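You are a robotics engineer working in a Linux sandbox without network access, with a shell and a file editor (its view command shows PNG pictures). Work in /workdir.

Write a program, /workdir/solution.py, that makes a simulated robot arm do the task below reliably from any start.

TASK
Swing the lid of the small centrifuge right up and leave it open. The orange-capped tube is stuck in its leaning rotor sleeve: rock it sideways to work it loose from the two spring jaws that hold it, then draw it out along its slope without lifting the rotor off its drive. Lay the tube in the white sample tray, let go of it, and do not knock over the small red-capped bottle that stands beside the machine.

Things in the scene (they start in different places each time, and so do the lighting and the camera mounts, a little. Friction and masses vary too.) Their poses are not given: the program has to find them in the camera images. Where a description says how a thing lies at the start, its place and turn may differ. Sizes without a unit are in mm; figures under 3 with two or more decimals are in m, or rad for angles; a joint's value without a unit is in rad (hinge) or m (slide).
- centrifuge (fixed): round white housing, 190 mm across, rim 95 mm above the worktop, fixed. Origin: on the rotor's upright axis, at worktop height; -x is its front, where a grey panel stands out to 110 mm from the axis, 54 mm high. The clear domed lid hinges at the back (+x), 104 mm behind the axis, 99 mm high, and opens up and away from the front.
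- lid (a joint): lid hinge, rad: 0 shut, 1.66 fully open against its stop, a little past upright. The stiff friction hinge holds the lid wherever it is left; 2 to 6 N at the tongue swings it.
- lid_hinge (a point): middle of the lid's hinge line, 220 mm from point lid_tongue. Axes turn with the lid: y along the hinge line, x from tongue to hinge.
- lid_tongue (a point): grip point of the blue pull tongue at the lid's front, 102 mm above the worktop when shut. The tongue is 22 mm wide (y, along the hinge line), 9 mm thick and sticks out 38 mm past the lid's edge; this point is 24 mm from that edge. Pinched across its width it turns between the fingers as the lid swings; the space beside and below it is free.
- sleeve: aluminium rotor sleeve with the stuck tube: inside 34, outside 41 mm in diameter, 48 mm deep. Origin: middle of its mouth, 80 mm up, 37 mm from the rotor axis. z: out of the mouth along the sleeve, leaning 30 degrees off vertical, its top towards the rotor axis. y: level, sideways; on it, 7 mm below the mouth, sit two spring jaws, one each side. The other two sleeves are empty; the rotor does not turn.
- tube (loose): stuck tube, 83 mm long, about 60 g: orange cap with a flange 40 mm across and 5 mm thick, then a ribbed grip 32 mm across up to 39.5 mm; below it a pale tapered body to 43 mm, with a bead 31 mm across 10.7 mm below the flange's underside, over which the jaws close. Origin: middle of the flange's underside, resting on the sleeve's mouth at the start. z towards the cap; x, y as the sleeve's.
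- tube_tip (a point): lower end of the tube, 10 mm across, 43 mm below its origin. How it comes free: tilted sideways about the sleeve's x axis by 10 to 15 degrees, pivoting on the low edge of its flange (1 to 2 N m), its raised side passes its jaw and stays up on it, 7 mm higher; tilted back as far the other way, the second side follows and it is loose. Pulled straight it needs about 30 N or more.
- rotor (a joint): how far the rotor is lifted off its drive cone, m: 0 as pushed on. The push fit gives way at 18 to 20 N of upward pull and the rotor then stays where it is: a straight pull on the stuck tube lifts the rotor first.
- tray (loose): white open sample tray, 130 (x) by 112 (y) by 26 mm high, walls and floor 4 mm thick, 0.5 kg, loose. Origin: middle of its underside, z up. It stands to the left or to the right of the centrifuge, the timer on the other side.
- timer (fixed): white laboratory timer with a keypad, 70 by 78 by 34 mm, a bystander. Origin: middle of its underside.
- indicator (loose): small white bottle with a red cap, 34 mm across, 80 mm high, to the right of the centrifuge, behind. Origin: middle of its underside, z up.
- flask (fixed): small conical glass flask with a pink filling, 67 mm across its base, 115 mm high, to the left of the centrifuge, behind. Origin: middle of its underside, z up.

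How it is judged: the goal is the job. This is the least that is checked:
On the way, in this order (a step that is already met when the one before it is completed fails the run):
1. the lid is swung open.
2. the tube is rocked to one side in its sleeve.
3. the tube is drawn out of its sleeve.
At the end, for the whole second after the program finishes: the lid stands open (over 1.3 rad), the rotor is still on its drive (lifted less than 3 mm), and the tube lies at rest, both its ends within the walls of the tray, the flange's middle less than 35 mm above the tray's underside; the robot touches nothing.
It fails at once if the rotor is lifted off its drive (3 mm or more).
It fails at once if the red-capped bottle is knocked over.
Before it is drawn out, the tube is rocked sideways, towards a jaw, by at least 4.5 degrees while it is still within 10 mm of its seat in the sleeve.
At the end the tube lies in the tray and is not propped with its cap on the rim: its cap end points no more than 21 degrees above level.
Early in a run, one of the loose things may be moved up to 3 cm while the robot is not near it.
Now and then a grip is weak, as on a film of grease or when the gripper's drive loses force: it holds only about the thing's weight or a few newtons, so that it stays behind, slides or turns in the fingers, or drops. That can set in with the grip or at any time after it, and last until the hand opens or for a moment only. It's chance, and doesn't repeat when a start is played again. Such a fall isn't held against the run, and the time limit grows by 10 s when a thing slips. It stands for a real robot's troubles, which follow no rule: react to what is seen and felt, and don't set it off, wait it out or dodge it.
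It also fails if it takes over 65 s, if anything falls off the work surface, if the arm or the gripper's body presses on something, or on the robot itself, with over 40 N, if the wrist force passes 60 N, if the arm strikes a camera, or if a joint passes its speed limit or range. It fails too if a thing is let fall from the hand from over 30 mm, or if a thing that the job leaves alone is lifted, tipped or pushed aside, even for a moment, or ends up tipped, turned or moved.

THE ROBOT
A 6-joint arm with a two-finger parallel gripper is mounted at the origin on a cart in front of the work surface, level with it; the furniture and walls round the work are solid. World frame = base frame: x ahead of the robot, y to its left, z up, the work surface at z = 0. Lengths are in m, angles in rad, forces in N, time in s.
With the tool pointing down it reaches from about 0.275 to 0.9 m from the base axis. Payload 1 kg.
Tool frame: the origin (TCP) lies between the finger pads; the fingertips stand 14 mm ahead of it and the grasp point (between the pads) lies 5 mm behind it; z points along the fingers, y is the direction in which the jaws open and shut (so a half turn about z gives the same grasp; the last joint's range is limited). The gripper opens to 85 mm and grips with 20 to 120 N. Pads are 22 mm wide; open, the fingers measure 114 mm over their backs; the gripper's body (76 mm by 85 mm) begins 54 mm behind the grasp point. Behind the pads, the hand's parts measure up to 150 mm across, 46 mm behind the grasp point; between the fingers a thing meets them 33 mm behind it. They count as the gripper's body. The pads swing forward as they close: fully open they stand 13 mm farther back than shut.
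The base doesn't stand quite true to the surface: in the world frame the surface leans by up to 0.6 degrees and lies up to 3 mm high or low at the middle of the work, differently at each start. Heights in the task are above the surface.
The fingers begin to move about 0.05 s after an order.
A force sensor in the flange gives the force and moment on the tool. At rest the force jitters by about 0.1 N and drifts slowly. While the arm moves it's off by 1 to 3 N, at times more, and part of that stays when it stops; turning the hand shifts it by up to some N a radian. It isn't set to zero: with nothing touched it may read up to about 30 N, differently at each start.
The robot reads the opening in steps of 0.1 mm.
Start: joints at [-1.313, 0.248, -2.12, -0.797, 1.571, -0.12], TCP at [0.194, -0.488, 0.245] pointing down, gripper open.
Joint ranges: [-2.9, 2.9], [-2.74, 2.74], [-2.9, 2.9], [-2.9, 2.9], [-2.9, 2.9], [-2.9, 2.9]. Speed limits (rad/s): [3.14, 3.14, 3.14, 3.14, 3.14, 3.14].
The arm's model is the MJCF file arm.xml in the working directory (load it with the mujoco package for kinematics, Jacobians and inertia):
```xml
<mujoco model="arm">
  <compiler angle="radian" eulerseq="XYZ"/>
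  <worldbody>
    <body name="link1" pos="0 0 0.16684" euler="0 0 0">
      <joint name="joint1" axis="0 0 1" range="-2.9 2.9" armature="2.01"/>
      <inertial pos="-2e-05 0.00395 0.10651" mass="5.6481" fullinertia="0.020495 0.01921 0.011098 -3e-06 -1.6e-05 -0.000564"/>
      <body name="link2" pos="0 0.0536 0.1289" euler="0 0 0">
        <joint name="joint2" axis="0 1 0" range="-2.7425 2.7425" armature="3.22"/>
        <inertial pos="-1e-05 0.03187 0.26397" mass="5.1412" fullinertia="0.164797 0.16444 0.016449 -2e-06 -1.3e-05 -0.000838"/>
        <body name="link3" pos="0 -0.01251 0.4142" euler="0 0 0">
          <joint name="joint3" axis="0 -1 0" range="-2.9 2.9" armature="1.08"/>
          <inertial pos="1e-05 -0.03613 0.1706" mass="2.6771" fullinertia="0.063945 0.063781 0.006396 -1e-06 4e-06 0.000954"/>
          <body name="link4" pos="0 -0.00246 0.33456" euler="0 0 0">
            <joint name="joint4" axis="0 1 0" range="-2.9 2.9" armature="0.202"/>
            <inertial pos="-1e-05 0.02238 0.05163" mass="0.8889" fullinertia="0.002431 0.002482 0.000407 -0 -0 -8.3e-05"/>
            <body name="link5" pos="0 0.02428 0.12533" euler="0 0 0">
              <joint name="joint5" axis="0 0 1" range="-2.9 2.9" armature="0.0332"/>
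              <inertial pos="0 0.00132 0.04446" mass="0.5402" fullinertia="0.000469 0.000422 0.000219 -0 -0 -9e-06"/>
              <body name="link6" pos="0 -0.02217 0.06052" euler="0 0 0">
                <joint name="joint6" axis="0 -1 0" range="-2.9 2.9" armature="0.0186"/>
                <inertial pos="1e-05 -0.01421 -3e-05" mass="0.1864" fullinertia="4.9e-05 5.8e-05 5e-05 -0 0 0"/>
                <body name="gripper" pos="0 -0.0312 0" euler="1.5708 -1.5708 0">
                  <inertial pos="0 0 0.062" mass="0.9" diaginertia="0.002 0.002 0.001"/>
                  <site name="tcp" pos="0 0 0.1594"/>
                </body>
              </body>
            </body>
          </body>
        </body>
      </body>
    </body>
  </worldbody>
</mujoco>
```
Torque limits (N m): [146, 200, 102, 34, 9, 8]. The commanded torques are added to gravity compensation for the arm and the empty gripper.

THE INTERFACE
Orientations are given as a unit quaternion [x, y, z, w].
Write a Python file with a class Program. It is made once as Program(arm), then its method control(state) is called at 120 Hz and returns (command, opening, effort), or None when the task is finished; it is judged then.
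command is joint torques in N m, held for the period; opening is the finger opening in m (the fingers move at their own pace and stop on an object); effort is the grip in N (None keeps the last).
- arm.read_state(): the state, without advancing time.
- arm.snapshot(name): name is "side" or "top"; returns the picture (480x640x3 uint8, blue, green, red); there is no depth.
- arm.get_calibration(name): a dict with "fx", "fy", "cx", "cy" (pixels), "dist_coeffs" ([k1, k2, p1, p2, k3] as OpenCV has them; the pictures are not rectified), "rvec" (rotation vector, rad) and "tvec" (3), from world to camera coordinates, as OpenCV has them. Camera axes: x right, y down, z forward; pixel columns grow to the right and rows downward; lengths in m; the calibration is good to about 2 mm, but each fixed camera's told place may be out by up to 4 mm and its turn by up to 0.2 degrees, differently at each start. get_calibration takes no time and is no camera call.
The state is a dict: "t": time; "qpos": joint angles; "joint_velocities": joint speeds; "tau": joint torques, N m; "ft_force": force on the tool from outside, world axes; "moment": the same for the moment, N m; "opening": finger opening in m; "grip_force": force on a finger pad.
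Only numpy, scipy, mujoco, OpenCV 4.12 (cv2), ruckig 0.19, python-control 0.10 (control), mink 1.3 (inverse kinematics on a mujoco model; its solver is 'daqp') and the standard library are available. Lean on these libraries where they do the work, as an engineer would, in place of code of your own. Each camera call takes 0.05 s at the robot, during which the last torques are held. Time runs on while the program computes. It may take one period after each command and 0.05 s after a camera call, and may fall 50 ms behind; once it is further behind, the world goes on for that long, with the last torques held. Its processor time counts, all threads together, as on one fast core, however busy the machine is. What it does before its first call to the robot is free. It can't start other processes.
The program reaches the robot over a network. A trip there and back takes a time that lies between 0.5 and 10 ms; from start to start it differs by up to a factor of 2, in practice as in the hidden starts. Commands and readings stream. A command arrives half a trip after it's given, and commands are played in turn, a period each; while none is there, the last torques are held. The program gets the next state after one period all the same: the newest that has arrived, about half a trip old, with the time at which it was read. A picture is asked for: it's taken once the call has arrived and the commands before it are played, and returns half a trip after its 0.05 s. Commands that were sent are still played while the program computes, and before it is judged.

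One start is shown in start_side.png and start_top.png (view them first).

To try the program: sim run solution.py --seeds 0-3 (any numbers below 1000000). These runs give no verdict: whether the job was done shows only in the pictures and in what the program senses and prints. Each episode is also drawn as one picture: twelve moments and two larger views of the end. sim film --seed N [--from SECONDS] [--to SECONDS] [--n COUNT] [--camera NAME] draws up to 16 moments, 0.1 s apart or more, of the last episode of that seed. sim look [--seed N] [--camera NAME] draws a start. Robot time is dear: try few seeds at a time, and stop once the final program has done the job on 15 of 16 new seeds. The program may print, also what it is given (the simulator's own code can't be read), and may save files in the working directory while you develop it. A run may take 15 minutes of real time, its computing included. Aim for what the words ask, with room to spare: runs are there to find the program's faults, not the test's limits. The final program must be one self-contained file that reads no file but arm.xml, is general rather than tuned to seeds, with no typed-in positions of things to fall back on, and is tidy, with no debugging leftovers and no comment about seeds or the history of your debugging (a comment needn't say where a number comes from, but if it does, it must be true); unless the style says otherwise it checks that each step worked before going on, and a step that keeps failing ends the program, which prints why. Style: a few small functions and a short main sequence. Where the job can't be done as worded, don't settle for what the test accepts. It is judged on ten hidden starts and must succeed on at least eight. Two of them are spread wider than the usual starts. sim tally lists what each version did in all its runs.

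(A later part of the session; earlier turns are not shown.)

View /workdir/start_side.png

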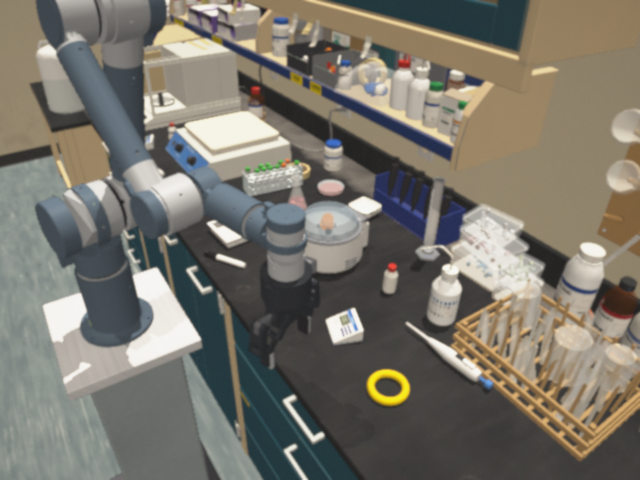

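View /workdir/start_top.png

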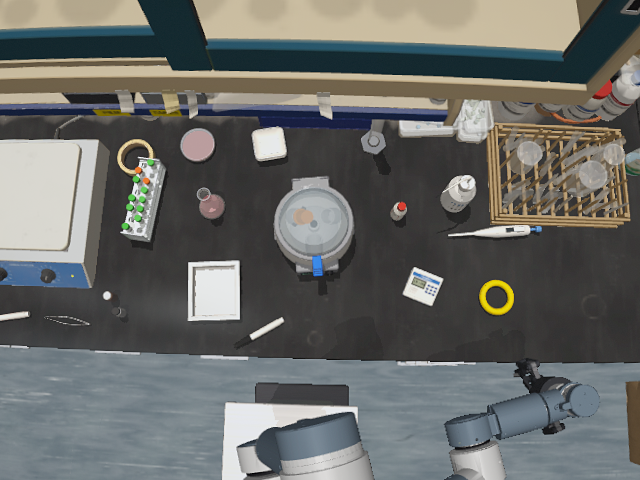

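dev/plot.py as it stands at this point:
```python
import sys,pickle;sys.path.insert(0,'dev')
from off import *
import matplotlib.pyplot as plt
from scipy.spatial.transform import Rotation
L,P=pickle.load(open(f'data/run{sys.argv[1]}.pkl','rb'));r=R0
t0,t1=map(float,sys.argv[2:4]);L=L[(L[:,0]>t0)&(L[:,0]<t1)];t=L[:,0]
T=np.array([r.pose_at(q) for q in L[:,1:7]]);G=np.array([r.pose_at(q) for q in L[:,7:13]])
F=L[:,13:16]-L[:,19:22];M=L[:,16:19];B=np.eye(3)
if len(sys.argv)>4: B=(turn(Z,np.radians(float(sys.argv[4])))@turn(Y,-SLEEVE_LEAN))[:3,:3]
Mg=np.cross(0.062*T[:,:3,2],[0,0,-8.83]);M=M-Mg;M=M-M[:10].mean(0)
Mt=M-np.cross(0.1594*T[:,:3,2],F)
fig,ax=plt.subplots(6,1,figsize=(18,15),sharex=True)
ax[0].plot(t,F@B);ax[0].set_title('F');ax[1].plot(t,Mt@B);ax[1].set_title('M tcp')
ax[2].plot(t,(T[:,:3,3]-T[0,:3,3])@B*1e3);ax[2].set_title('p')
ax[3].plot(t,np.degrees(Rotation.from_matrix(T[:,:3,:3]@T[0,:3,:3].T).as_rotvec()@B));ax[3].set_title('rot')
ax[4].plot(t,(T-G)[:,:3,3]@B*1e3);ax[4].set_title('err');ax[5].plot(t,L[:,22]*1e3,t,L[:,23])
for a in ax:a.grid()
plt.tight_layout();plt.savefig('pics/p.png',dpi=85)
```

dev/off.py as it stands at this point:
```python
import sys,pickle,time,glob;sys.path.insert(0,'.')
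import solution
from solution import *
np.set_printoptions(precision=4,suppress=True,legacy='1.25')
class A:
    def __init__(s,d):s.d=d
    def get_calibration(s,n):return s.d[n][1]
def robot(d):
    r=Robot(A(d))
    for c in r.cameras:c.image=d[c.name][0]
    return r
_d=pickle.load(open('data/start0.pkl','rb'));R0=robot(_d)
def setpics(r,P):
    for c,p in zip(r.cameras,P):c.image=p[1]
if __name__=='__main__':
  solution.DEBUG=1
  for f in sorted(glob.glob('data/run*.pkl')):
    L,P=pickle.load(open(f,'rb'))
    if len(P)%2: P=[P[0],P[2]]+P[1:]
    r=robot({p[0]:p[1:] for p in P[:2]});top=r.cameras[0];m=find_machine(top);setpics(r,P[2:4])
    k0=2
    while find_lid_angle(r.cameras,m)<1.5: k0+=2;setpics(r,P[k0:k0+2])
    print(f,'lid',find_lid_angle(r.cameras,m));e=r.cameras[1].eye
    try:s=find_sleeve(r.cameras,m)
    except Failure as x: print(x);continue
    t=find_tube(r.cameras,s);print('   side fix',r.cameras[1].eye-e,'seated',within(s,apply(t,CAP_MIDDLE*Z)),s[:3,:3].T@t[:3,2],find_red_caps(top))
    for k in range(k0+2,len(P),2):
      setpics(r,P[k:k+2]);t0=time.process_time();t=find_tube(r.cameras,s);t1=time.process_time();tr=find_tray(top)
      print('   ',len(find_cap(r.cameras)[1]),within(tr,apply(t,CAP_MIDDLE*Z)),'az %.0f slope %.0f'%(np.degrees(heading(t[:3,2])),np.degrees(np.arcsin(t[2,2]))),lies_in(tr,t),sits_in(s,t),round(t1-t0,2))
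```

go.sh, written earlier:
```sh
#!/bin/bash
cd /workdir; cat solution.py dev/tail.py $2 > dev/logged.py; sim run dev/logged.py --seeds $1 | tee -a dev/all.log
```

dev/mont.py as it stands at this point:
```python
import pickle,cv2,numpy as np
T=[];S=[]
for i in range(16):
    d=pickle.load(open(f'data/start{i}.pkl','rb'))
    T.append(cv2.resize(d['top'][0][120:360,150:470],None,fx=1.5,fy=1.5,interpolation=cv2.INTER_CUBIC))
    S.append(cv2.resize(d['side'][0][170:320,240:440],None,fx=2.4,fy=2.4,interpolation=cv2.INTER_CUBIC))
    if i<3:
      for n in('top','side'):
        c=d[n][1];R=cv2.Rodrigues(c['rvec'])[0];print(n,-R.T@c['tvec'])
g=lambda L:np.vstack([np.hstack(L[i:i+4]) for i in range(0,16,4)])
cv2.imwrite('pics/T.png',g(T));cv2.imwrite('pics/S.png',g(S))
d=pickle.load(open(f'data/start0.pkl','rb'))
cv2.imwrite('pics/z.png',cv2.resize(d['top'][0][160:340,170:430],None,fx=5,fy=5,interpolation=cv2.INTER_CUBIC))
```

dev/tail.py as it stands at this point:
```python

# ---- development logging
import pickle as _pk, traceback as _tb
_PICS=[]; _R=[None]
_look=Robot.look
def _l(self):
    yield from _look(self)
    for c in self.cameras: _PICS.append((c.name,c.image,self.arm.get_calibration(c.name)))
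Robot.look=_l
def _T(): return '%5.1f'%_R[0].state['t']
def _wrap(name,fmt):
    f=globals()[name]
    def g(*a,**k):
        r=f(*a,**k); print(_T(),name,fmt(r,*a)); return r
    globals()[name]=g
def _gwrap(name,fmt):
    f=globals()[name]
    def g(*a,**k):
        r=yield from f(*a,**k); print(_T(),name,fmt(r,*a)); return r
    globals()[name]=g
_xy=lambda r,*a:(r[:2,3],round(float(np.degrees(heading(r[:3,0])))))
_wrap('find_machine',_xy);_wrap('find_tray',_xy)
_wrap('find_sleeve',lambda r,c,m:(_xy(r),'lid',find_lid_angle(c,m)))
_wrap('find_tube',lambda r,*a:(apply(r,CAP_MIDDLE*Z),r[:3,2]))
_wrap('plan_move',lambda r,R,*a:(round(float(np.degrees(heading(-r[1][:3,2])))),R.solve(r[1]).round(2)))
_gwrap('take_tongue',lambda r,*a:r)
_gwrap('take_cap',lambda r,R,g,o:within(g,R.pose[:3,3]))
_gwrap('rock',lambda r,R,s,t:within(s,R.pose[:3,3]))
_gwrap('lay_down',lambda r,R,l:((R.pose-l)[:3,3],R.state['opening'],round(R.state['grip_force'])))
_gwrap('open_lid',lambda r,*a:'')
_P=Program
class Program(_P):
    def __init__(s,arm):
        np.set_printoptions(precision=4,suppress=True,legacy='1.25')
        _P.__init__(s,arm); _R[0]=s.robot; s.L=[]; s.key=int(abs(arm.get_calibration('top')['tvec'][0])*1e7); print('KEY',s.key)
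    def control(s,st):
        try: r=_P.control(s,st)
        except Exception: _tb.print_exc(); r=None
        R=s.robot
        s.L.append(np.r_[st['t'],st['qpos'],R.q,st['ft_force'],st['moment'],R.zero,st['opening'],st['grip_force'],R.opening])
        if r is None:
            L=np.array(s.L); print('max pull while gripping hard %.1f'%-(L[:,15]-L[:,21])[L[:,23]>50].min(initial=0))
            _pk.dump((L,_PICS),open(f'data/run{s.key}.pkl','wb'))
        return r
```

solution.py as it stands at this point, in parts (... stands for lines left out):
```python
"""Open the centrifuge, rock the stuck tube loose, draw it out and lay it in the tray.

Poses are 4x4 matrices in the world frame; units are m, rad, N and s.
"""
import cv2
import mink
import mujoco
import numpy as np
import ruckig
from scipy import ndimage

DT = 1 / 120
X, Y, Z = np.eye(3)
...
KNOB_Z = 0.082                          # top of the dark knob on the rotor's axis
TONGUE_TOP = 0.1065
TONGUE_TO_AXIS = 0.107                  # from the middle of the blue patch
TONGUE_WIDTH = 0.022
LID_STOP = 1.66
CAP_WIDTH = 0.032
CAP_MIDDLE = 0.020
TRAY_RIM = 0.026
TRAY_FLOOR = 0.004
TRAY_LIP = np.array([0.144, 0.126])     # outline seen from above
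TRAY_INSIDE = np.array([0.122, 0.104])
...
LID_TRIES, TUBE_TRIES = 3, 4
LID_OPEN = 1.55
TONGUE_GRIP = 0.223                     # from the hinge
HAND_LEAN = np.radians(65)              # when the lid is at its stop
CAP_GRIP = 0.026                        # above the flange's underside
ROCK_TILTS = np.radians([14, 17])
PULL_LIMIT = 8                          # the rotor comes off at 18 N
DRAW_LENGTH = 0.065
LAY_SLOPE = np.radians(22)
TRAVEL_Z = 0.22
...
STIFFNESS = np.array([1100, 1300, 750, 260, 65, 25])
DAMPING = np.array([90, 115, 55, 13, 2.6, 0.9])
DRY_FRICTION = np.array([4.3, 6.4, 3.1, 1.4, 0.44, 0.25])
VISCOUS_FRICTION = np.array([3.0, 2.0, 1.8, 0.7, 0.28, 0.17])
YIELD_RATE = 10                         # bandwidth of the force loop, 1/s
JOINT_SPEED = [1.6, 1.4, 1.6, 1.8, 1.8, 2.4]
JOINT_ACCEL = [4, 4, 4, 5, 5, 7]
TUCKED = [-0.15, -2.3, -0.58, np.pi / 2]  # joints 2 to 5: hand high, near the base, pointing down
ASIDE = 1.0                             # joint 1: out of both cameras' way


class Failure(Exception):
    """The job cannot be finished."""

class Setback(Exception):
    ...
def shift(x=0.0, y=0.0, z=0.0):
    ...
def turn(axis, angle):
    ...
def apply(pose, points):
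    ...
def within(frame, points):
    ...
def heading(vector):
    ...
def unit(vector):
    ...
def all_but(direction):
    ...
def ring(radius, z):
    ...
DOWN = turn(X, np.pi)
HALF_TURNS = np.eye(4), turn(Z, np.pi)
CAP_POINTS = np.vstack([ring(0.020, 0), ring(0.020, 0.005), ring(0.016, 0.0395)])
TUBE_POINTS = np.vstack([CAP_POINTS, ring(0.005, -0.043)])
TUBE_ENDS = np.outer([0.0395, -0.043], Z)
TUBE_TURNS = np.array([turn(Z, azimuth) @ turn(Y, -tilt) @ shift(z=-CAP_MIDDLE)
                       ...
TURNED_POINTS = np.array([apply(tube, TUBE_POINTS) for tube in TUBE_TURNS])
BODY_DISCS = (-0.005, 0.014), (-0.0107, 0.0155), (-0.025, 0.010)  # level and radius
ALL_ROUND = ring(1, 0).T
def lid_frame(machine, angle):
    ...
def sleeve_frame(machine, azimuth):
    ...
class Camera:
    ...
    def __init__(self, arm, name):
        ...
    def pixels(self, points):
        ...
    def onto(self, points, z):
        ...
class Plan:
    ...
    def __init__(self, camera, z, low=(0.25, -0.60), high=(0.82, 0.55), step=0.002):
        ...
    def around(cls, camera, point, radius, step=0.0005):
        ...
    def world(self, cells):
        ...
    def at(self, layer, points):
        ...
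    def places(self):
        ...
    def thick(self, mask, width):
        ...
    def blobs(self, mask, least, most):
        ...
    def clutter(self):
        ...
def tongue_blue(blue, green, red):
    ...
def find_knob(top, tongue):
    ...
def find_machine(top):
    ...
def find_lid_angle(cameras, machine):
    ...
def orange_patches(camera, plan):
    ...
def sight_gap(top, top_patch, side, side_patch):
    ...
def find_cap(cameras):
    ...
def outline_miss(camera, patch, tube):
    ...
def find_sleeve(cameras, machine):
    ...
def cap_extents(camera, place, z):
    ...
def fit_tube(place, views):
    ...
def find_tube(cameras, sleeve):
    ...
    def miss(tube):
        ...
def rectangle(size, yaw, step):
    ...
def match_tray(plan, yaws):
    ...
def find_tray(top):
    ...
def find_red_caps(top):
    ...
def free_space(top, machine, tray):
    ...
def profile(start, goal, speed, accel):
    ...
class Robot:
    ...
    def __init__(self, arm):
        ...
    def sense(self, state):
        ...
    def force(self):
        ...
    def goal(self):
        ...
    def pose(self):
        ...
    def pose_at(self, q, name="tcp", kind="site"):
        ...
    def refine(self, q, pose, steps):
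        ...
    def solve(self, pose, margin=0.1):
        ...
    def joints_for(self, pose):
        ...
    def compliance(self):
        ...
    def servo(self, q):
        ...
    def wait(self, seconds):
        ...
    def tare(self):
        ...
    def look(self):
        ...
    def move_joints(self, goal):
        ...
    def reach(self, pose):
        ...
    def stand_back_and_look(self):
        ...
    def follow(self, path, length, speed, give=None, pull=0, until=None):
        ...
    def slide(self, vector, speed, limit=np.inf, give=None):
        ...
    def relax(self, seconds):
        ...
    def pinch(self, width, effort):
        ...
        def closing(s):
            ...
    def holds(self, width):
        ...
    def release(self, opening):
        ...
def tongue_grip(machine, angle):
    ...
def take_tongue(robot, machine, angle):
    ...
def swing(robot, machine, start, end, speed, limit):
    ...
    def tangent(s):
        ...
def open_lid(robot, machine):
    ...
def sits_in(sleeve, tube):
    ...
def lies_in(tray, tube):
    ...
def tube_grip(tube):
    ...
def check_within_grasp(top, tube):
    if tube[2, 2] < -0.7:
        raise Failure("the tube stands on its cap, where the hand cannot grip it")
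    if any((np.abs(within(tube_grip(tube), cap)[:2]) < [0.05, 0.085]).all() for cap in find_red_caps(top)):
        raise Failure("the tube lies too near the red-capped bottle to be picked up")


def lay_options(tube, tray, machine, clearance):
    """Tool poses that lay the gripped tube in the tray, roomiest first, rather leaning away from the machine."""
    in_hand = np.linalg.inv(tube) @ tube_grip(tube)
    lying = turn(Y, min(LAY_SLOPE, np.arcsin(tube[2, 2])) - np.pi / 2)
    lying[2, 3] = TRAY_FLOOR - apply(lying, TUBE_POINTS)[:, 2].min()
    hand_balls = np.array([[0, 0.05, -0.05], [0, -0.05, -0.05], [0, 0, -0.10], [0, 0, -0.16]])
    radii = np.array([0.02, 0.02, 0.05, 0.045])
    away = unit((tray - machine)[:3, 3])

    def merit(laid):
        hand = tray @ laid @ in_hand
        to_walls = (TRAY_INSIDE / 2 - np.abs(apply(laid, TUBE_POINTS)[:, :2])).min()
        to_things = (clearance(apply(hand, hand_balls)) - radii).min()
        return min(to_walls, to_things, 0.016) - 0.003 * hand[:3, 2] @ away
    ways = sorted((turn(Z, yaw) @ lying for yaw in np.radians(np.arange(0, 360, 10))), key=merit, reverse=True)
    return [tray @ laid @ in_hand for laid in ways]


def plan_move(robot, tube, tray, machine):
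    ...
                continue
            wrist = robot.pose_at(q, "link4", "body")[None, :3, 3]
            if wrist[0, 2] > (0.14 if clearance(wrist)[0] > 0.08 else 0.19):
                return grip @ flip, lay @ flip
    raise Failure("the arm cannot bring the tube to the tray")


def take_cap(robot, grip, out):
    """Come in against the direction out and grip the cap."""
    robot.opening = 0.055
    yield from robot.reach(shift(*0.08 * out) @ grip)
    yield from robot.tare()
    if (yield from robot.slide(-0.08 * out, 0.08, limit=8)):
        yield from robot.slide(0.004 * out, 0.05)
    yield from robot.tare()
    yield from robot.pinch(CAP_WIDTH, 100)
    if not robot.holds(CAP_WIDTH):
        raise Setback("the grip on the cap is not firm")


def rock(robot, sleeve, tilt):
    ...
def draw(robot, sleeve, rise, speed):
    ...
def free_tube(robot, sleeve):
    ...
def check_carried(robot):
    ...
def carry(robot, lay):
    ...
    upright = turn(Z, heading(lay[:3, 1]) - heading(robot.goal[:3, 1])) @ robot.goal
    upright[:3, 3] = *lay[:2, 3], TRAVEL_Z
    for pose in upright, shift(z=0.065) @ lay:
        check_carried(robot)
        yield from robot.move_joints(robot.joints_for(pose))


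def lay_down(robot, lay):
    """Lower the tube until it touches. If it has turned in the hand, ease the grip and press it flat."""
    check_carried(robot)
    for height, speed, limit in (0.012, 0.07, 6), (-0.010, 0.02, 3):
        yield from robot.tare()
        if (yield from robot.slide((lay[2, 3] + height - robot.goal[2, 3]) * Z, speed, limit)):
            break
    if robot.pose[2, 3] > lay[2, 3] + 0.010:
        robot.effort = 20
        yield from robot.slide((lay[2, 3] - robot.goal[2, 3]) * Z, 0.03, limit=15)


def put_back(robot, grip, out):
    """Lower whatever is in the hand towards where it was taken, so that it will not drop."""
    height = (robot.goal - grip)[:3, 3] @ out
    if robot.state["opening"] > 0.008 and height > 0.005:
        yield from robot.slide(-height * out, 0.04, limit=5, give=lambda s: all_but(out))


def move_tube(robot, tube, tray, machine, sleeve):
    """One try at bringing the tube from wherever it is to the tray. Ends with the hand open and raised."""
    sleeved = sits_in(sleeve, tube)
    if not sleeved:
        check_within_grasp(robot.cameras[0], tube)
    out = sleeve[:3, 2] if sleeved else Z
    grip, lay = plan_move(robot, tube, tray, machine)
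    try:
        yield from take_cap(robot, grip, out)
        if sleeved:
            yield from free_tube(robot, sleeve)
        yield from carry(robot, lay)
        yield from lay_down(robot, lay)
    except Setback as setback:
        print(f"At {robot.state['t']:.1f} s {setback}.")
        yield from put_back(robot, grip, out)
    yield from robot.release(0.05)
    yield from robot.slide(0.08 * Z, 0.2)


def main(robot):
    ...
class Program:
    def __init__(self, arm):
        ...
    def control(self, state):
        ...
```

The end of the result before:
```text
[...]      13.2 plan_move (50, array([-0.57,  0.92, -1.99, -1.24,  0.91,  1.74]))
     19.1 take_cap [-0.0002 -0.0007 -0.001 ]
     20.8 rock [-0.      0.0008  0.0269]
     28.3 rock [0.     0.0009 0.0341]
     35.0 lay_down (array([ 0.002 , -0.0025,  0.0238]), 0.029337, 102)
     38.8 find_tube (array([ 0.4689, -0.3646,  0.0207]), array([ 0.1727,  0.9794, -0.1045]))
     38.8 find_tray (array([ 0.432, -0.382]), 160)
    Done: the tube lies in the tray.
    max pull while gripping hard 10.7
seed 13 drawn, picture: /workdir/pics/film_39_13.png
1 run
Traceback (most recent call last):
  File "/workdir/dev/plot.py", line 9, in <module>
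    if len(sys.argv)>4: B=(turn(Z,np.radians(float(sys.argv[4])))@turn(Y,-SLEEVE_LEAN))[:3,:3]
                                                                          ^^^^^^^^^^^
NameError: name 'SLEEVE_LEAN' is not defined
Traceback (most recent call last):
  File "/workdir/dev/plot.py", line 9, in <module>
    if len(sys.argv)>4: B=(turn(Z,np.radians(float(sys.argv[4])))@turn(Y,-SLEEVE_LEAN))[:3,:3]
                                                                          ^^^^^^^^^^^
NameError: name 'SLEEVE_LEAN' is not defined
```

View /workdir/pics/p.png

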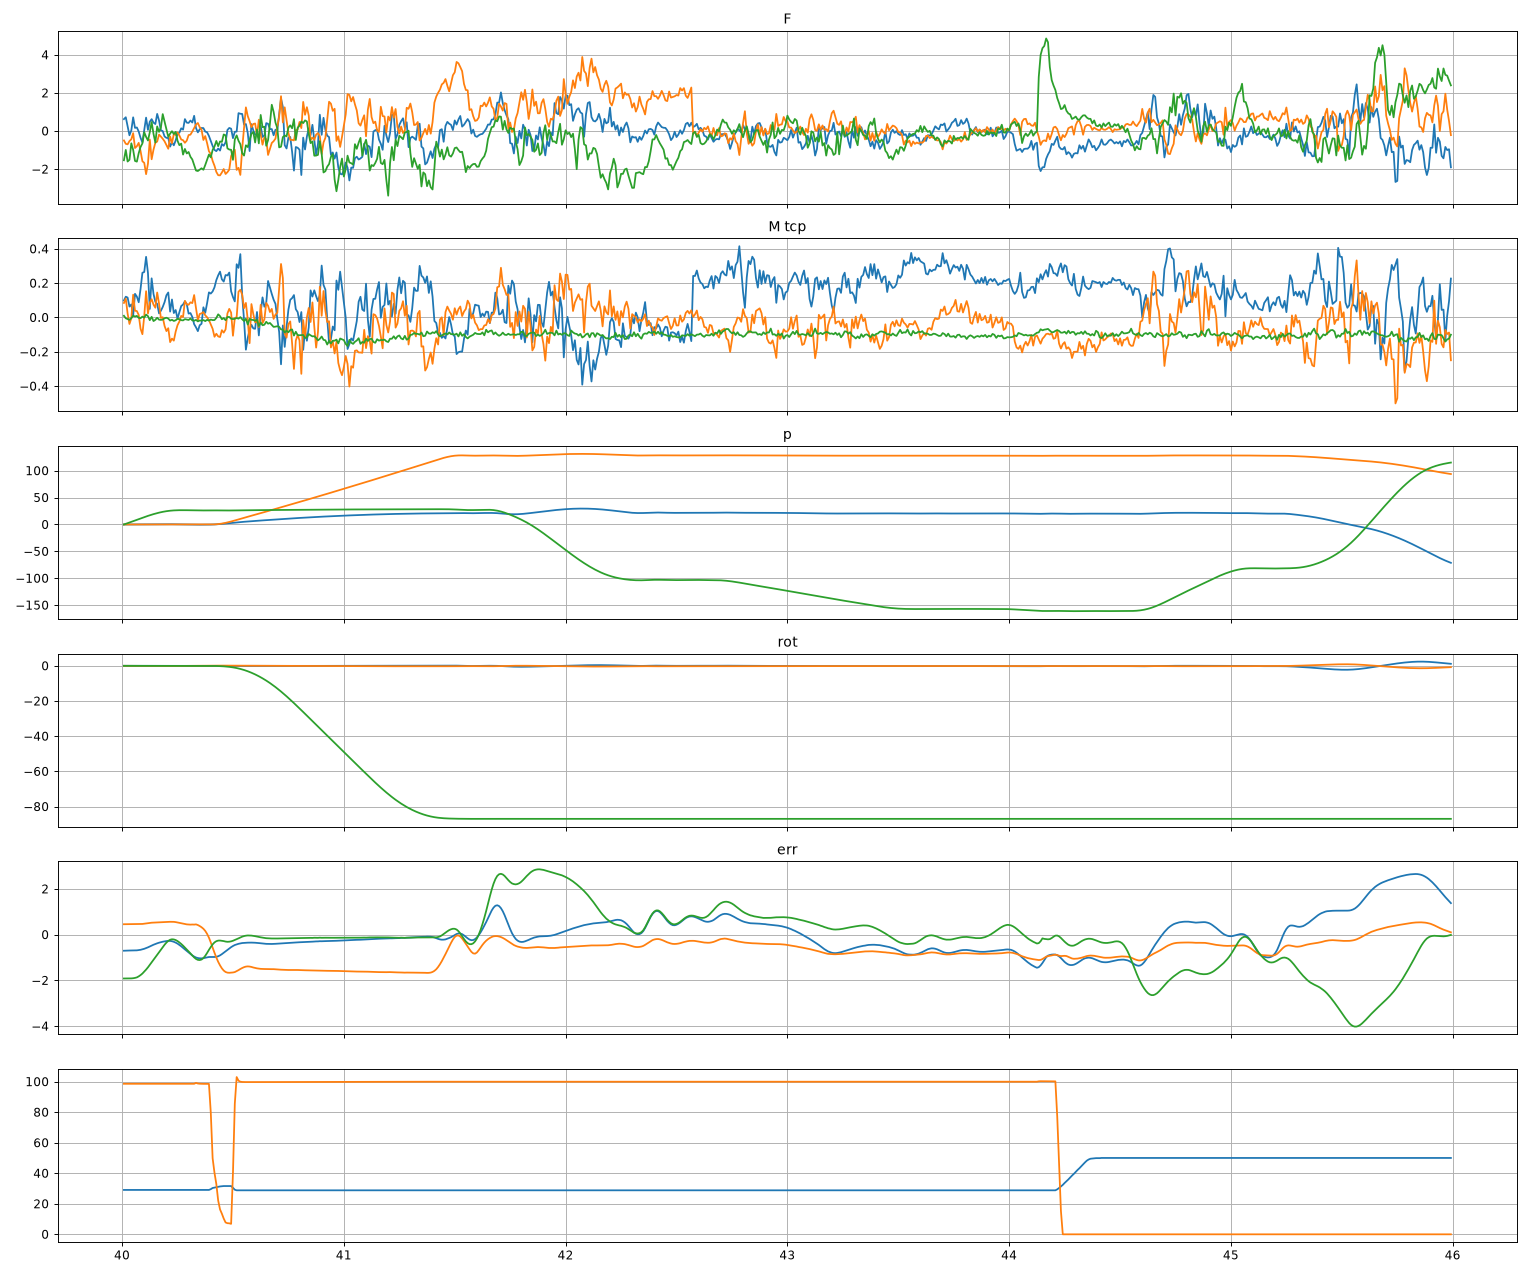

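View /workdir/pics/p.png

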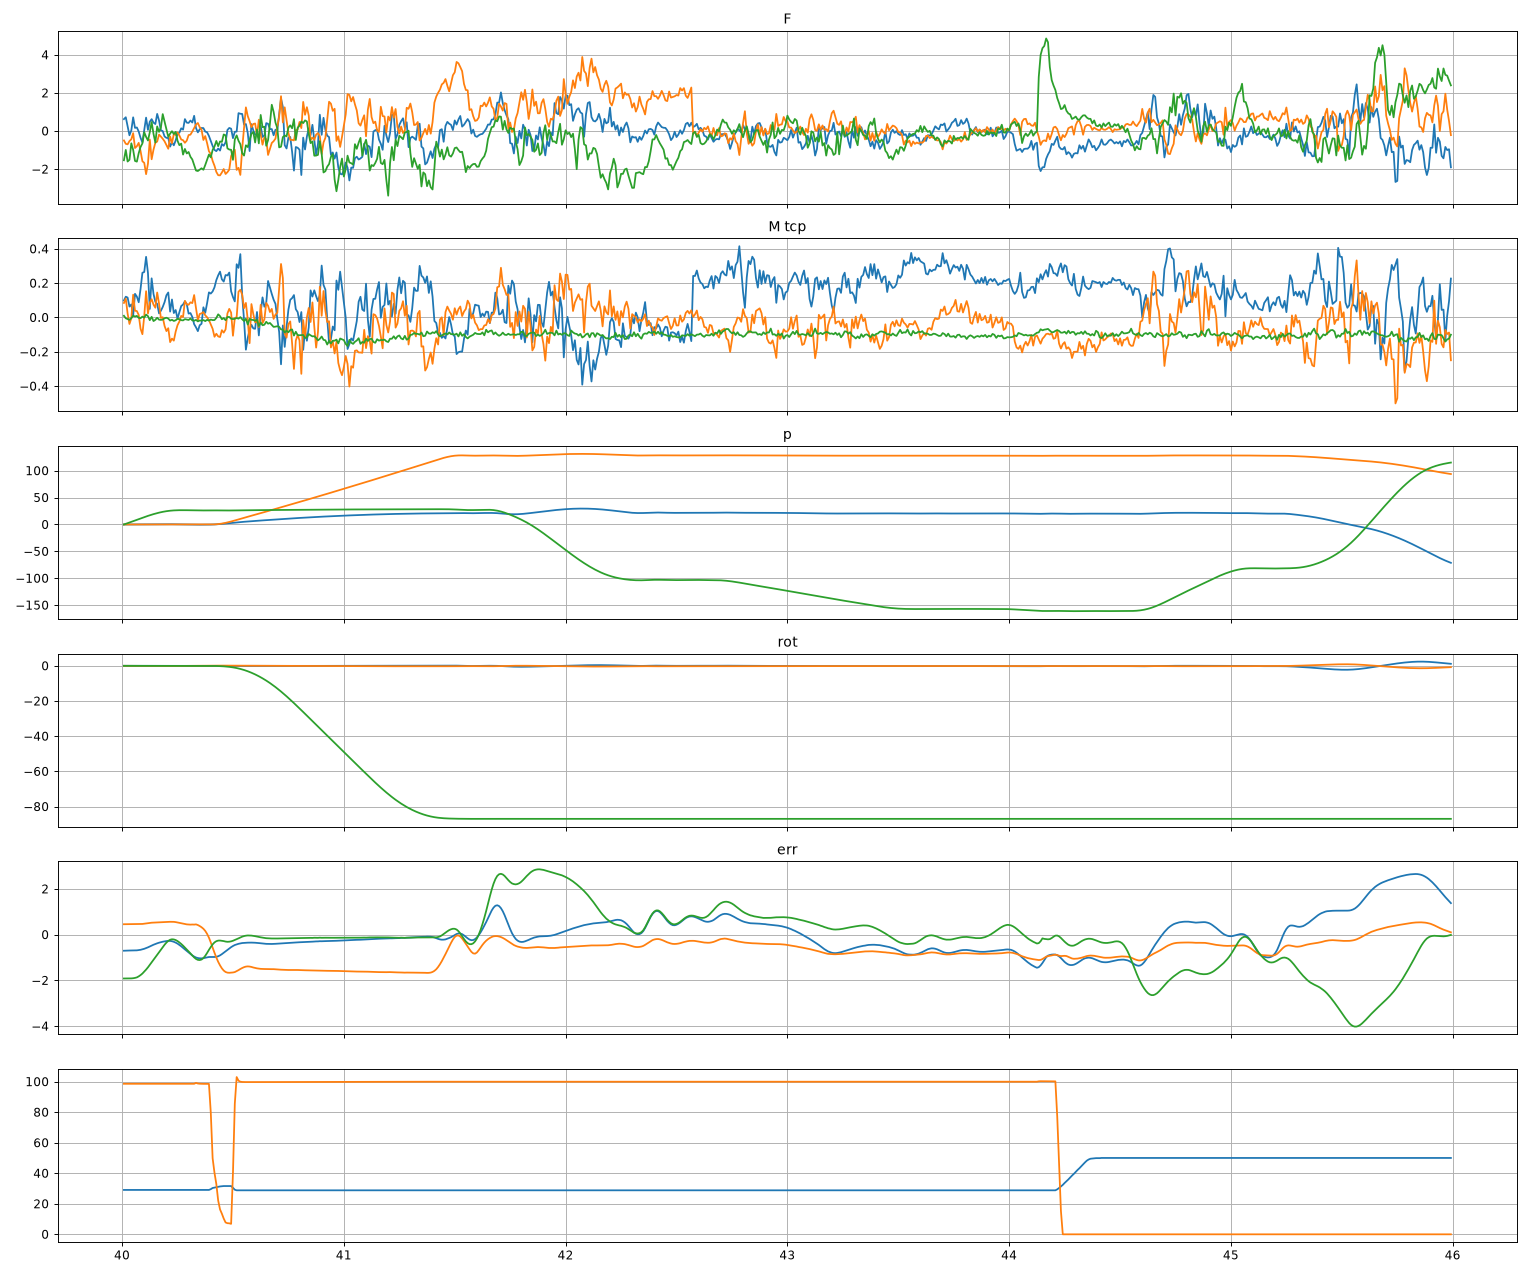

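```bash
cd /workdir; sed -i 's/SLEEVE_LEAN/np.pi\/6/' dev/plot.py; python dev/plot.py 664209 35 52 33 && cp pics/p.png pics/p3.png; python dev/plot.py 439005 18 37 30
```

View /workdir/pics/p3.png

View /workdir/pics/p.png

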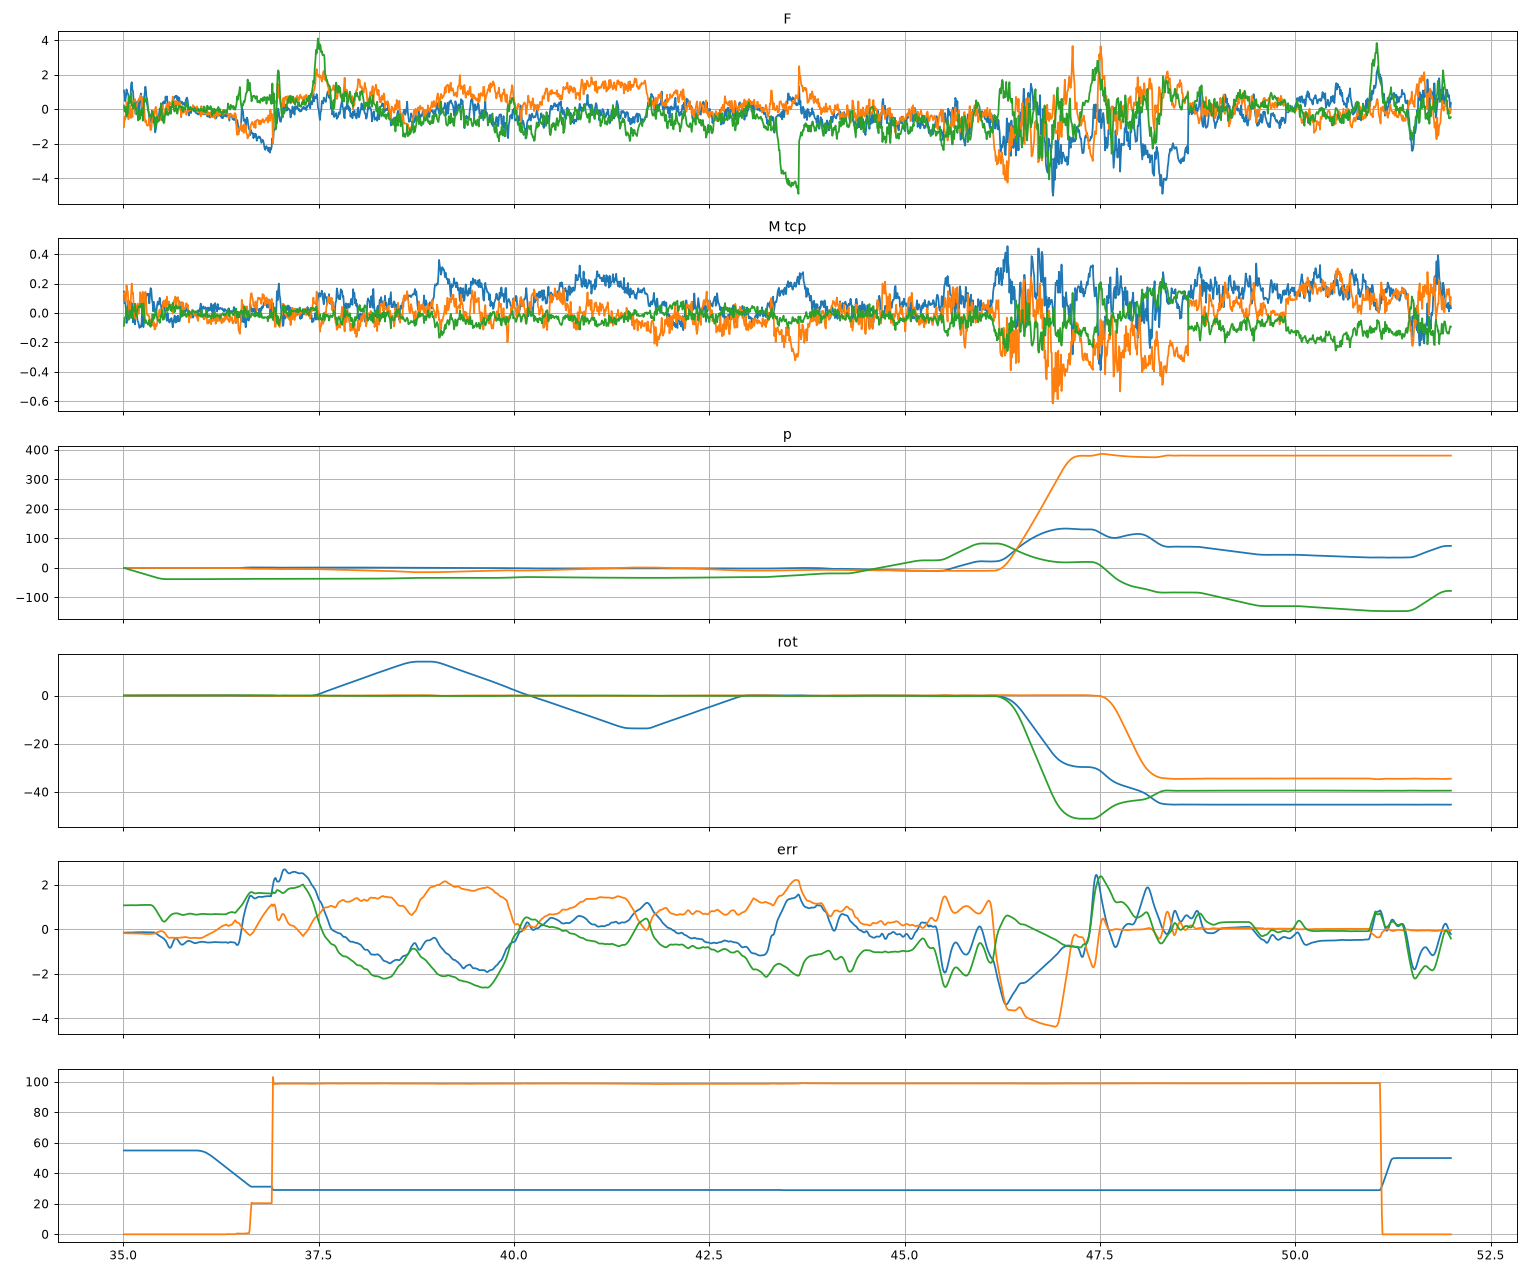

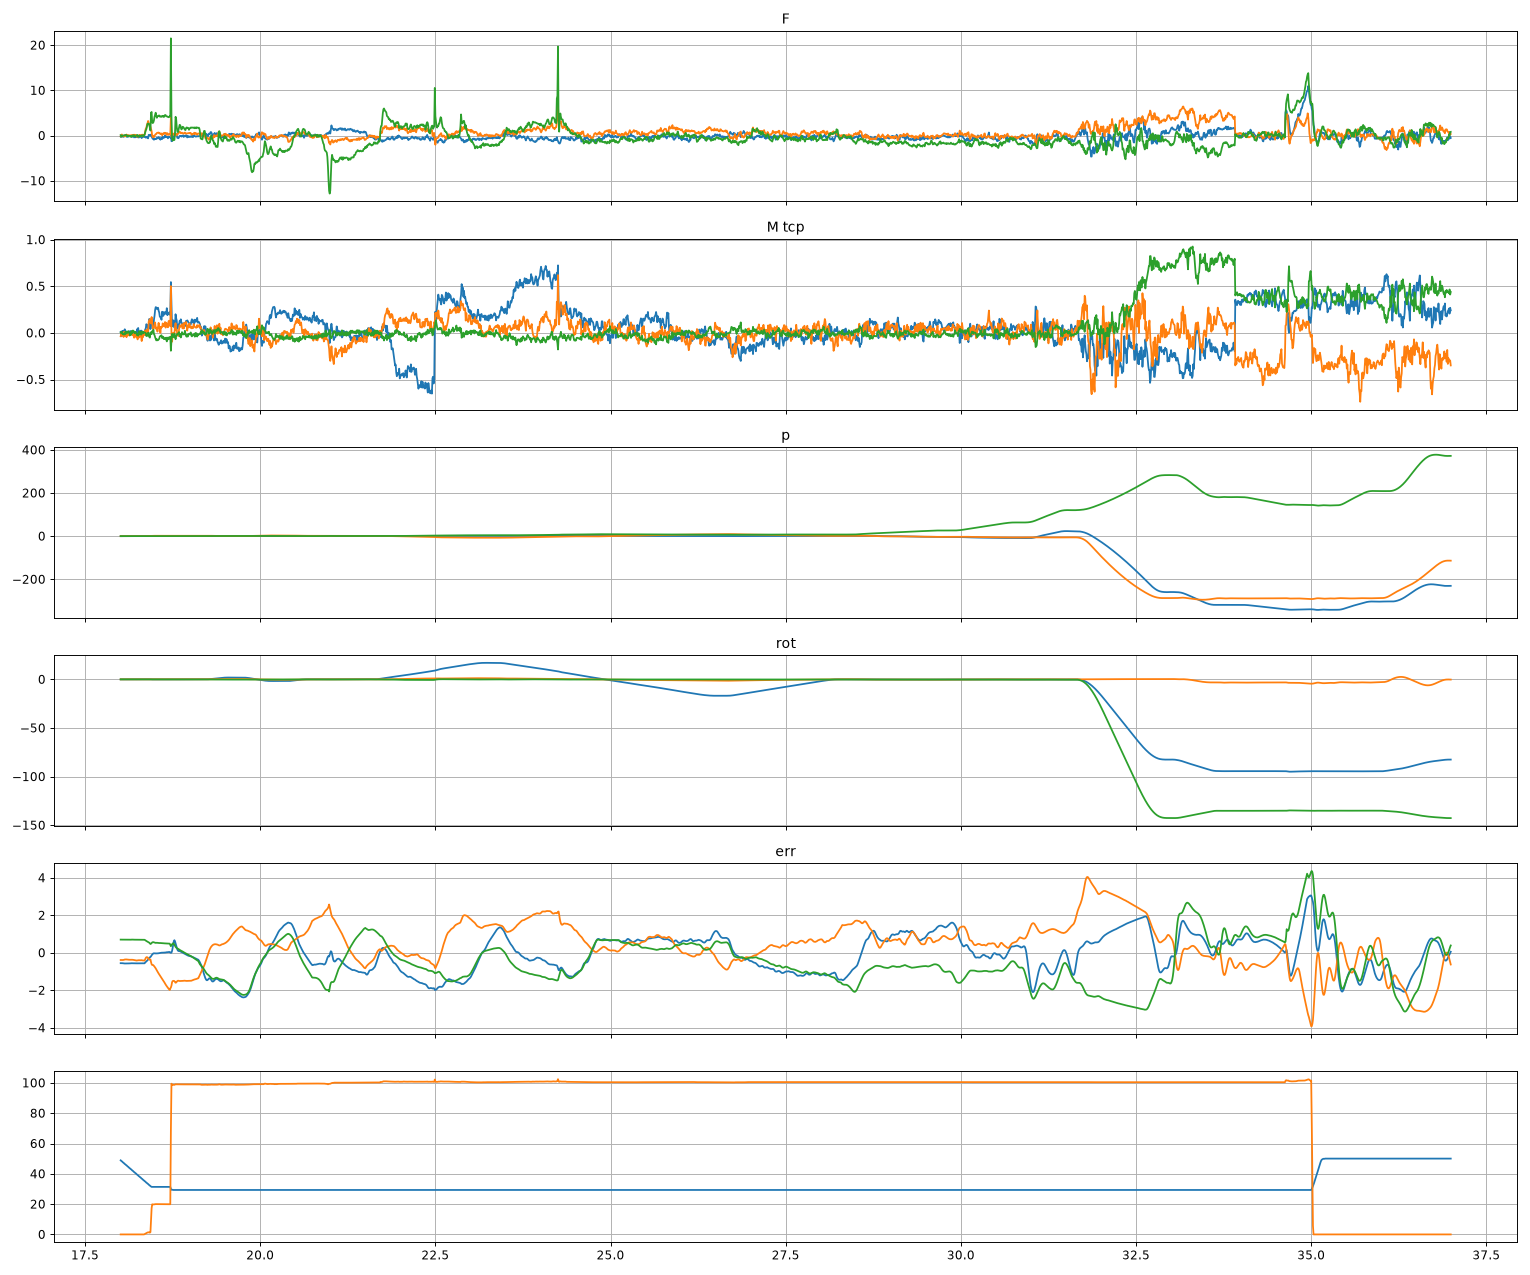

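```bash
cd /workdir; python - <<'E'
s=open('solution.py').read()
a=s.index("def lay_options");b=s.index("def take_cap")
s=s[:a]+'''def lay_options(tube, in_hand, tray, machine, clearance):
    """Frames for the tube in the tray, roomiest first, rather with the hand leaning away from the machine."""
    lying = turn(Y, min(LAY_SLOPE, np.arcsin(tube[2, 2])) - np.pi / 2)
    lying[2, 3] = TRAY_FLOOR - apply(lying, TUBE_POINTS)[:, 2].min()
    away = unit((tray - machine)[:3, 3])

    def merit(laid):
        hand = laid @ in_hand
        to_walls = (TRAY_INSIDE / 2 - np.abs(within(tray, apply(laid, TUBE_POINTS))[:, :2])).min()
        to_things = (clearance(apply(hand, HAND_BALLS[:, :3])) - HAND_BALLS[:, 3]).min()
        return min(to_walls, to_things, 0.016) - 0.003 * hand[:3, 2] @ away
    return sorted((tray @ turn(Z, yaw) @ lying for yaw in np.radians(np.arange(0, 360, 10))), key=merit, reverse=True)


def plan_move(robot, tube, tray, machine):
    """Tool poses for gripping the tube and for laying it down, and where its tip then is.

    The wrist must stay well above the worktop, and must not lean far back towards the shelf."""
    grip, clearance = tube_grip(tube), free_space(robot.cameras[0], machine, tray)
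    in_hand = np.linalg.inv(tube) @ grip
    flips = [flip for flip in HALF_TURNS if robot.solve(grip @ flip, margin=0.3) is not None]
    for laid, flip in itertools.product(lay_options(tube, in_hand, tray, machine, clearance), flips):
        lay = laid @ in_hand @ flip
        q = robot.solve(lay, margin=0.2) if lay[0, 2] > -0.45 else None
        if q is not None:
            wrist = robot.pose_at(q, "link4", "body")[None, :3, 3]
            if wrist[0, 2] > (0.14 if clearance(wrist)[0] > 0.08 else 0.19):
                return grip @ flip, lay, apply(laid, TUBE_ENDS[1])
    raise Failure("the arm cannot bring the tube to the tray")


'''+s[b:]
a=s.index("def lay_down");b=s.index("def put_back")
s=s[:a]+'''def touch_down(robot, z):
    """Lower the tool until the tube touches, which it should do with the tool at the level z."""
    for level, speed, limit in (z + 0.012, 0.07, 6), (z - 0.010, 0.02, 3):
        yield from robot.tare()
        if robot.goal[2, 3] > level and (yield from robot.slide((level - robot.goal[2, 3]) * Z, speed, limit)):
            return


def lay_down(robot, lay, tip):
    """Set the tube down. If it has turned steeper in the hand, bring its tip to where it has room to settle."""
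    check_carried(robot)
    yield from touch_down(robot, lay[2, 3])
    z, to_tip = robot.pose[2, 3], tip - lay[:3, 3]
    if z > lay[2, 3] + 0.012:
        span = np.sqrt(max(to_tip @ to_tip - (z - tip[2]) ** 2, 0))
        level = all_but(Z) @ to_tip
        yield from robot.slide(0.008 * Z, 0.05)
        yield from robot.slide(level - span * unit(level), 0.08, limit=6)
        yield from touch_down(robot, z)


'''+s[b:]
s=s.replace("grip, lay = plan_move","grip, lay, tip = plan_move").replace("lay_down(robot, lay)\n","lay_down(robot, lay, tip)\n").replace("import cv2\n","import itertools\n\nimport cv2\n")
s=s.replace("TUCKED = [","""HAND_BALLS = np.array([[0, 0.05, -0.05, 0.02], [0, -0.05, -0.05, 0.02],
                       [0, 0, -0.10, 0.05], [0, 0, -0.16, 0.045]])  # the hand's bulk: centres and radii
TUCKED = [""")
open('solution.py','w').write(s)
E
sed -i "s/lambda r,R,l:((R.pose-l)/lambda r,R,l,t:((R.pose-l)/" dev/tail.py
sed -i "s/^ROCK_TILTS.*//; s/g,l=_pm/g,l,t=_pm/; s/return g,l/return g,l,t/; s/radians(28)/radians(36)/" dev/inject2.py
cat > dev/wide.py <<'E'
import sys;sys.path.insert(0,'dev')
from off import *
# offline: vision on all stored starts, and reachability over a much wider spread
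for i in range(16):
    r=robot(pickle.load(open(f'data/start{i}.pkl','rb')));top=r.cameras[0];base=top.image;out=[]
    for g in (1,.55,1.35):
        top.image=np.clip(base*g,0,255).astype(np.uint8);m=find_machine(top);t=find_tray(top);out.append(np.r_[m[:2,3],heading(m[:3,0]),t[:2,3]])
    top.image=base;print(i,out[0],np.abs(np.array(out)-out[0]).max(0),find_lid_angle(r.cameras,m))
rng=np.random.default_rng(0);r=R0;bad=0
for k in range(150):
    m=shift(rng.uniform(.48,.64),rng.uniform(-.22,.16))@turn(Z,rng.uniform(-.4,.4));s=sleeve_frame(m,rng.uniform(.2,1.6))
    while 1:
        t=shift(rng.uniform(.33,.56),rng.uniform(-.43,.38))@turn(Z,rng.uniform(0,3.14))
        if np.linalg.norm((t-m)[:2,3])>.19 and abs((t-m)[1,3])>.16:break
    solution.free_space=lambda *a:(lambda p:np.maximum(np.linalg.norm(p[:,:2]-m[:2,3],axis=1)-.1,0))
    try:
        for a in np.linspace(0,1.74,6): r.joints_for(tongue_grip(m,a));r.joints_for(tongue_grip(m,a)@shift(z=-.06))
        g,l,tip=plan_move(r,s,t,m);r.joints_for(shift(*.08*s[:3,2])@g);r.joints_for(shift(z=.065)@l)
        u=turn(Z,heading(l[:3,1])-heading(g[:3,1]))@g;u[:3,3]=*l[:2,3],TRAVEL_Z;qu=r.joints_for(u);ql=r.joints_for(shift(z=.065)@l)
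        c=(solution.free_space()(apply(l,HAND_BALLS[:,:3]))-HAND_BALLS[:,3]).min()
        if abs(qu-ql)[5]>1.5 or c<.005: print('swing',qu,ql,c)
    except Failure as e: bad+=1;print(m[:2,3],t[:2,3],e)
print(bad)
E
python dev/wide.py; dev/go.sh 14 dev/inject2.py; sim tally | tail -3
```

```text
0 [ 0.5446 -0.0295 -0.1959  0.375  -0.237 ] [0.     0.0002 0.0023 0.     0.    ] 0.04
1 [0.5753 0.0849 0.1832 0.415  0.288 ] [0.0001 0.0001 0.001  0.     0.    ] 0.02
2 [ 0.5684 -0.0175 -0.1615  0.467  -0.215 ] [0.     0.0003 0.0026 0.     0.    ] 0.02
3 [ 0.5205 -0.1558  0.026   0.463   0.245 ] [0.0001 0.0004 0.0044 0.     0.    ] 0.0
seed 14: ran (37.69 s, 0.7 s of it while the program computed)
  peaks (forces smoothed over 0.04 s; joint_speed as a share of its limit): {'wrist_N': 17.25, 'joint_speed': 0.76}
  printed:
    KEY 564554
      0.2 find_machine (array([ 0.5959, -0.0336]), 8)
      5.4 take_tongue [ 0.0008 -0.0052 -0.    ]
     13.2 open_lid 
     13.2 find_sleeve ((array([ 0.6092, -0.004 ]), 70), 'lid', 1.6600000000000001)
     13.2 find_tray (array([0.472, 0.295]), 8)
     13.2 plan_move (148, array([ 0.71,  1.08, -2.19, -1.92,  0.94,  1.2 ]))
     19.1 take_cap [-0.0007  0.0009 -0.0012]
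     24.9 rock [-0.0019 -0.0042  0.0403]
     32.8 lay_down (array([ 0.0165, -0.0108,  0.0284]), 0.029337, 99)
     35.9 find_tube (array([0.433 , 0.3169, 0.0198]), array([-0.8147,  0.5704, -0.1045]))
     35.9 find_tray (array([0.472, 0.295]), 8)
    Done: the tube lies in the tray.
    max pull while gripping hard 2.9
seed 14 drawn, picture: /workdir/pics/film_40_14.png
1 run
version 10, dev/logged.py: 1 runs, on seeds 13; peak wrist force 15 N, highest fall 6 mm
version 11, dev/logged.py: 1 runs, on seeds 14; peak wrist force 17 N, highest fall 6 mm
The program as it stands hasn't run.
Traceback (most recent call last):
  File "/workdir/dev/wide.py", line 7, in <module>
    top.image=np.clip(base*g,0,255).astype(np.uint8);m=find_machine(top);t=find_tray(top);out.append(np.r_[m[:2,3],heading(m[:3,0]),t[:2,3]])
                                                       ~~~~~~~~~~~~^^^^^
  File "/workdir/solution.py", line 218, in find_machine
    raise Failure("the centrifuge is not to be seen")
solution.Failure: the centrifuge is not to be seen
```

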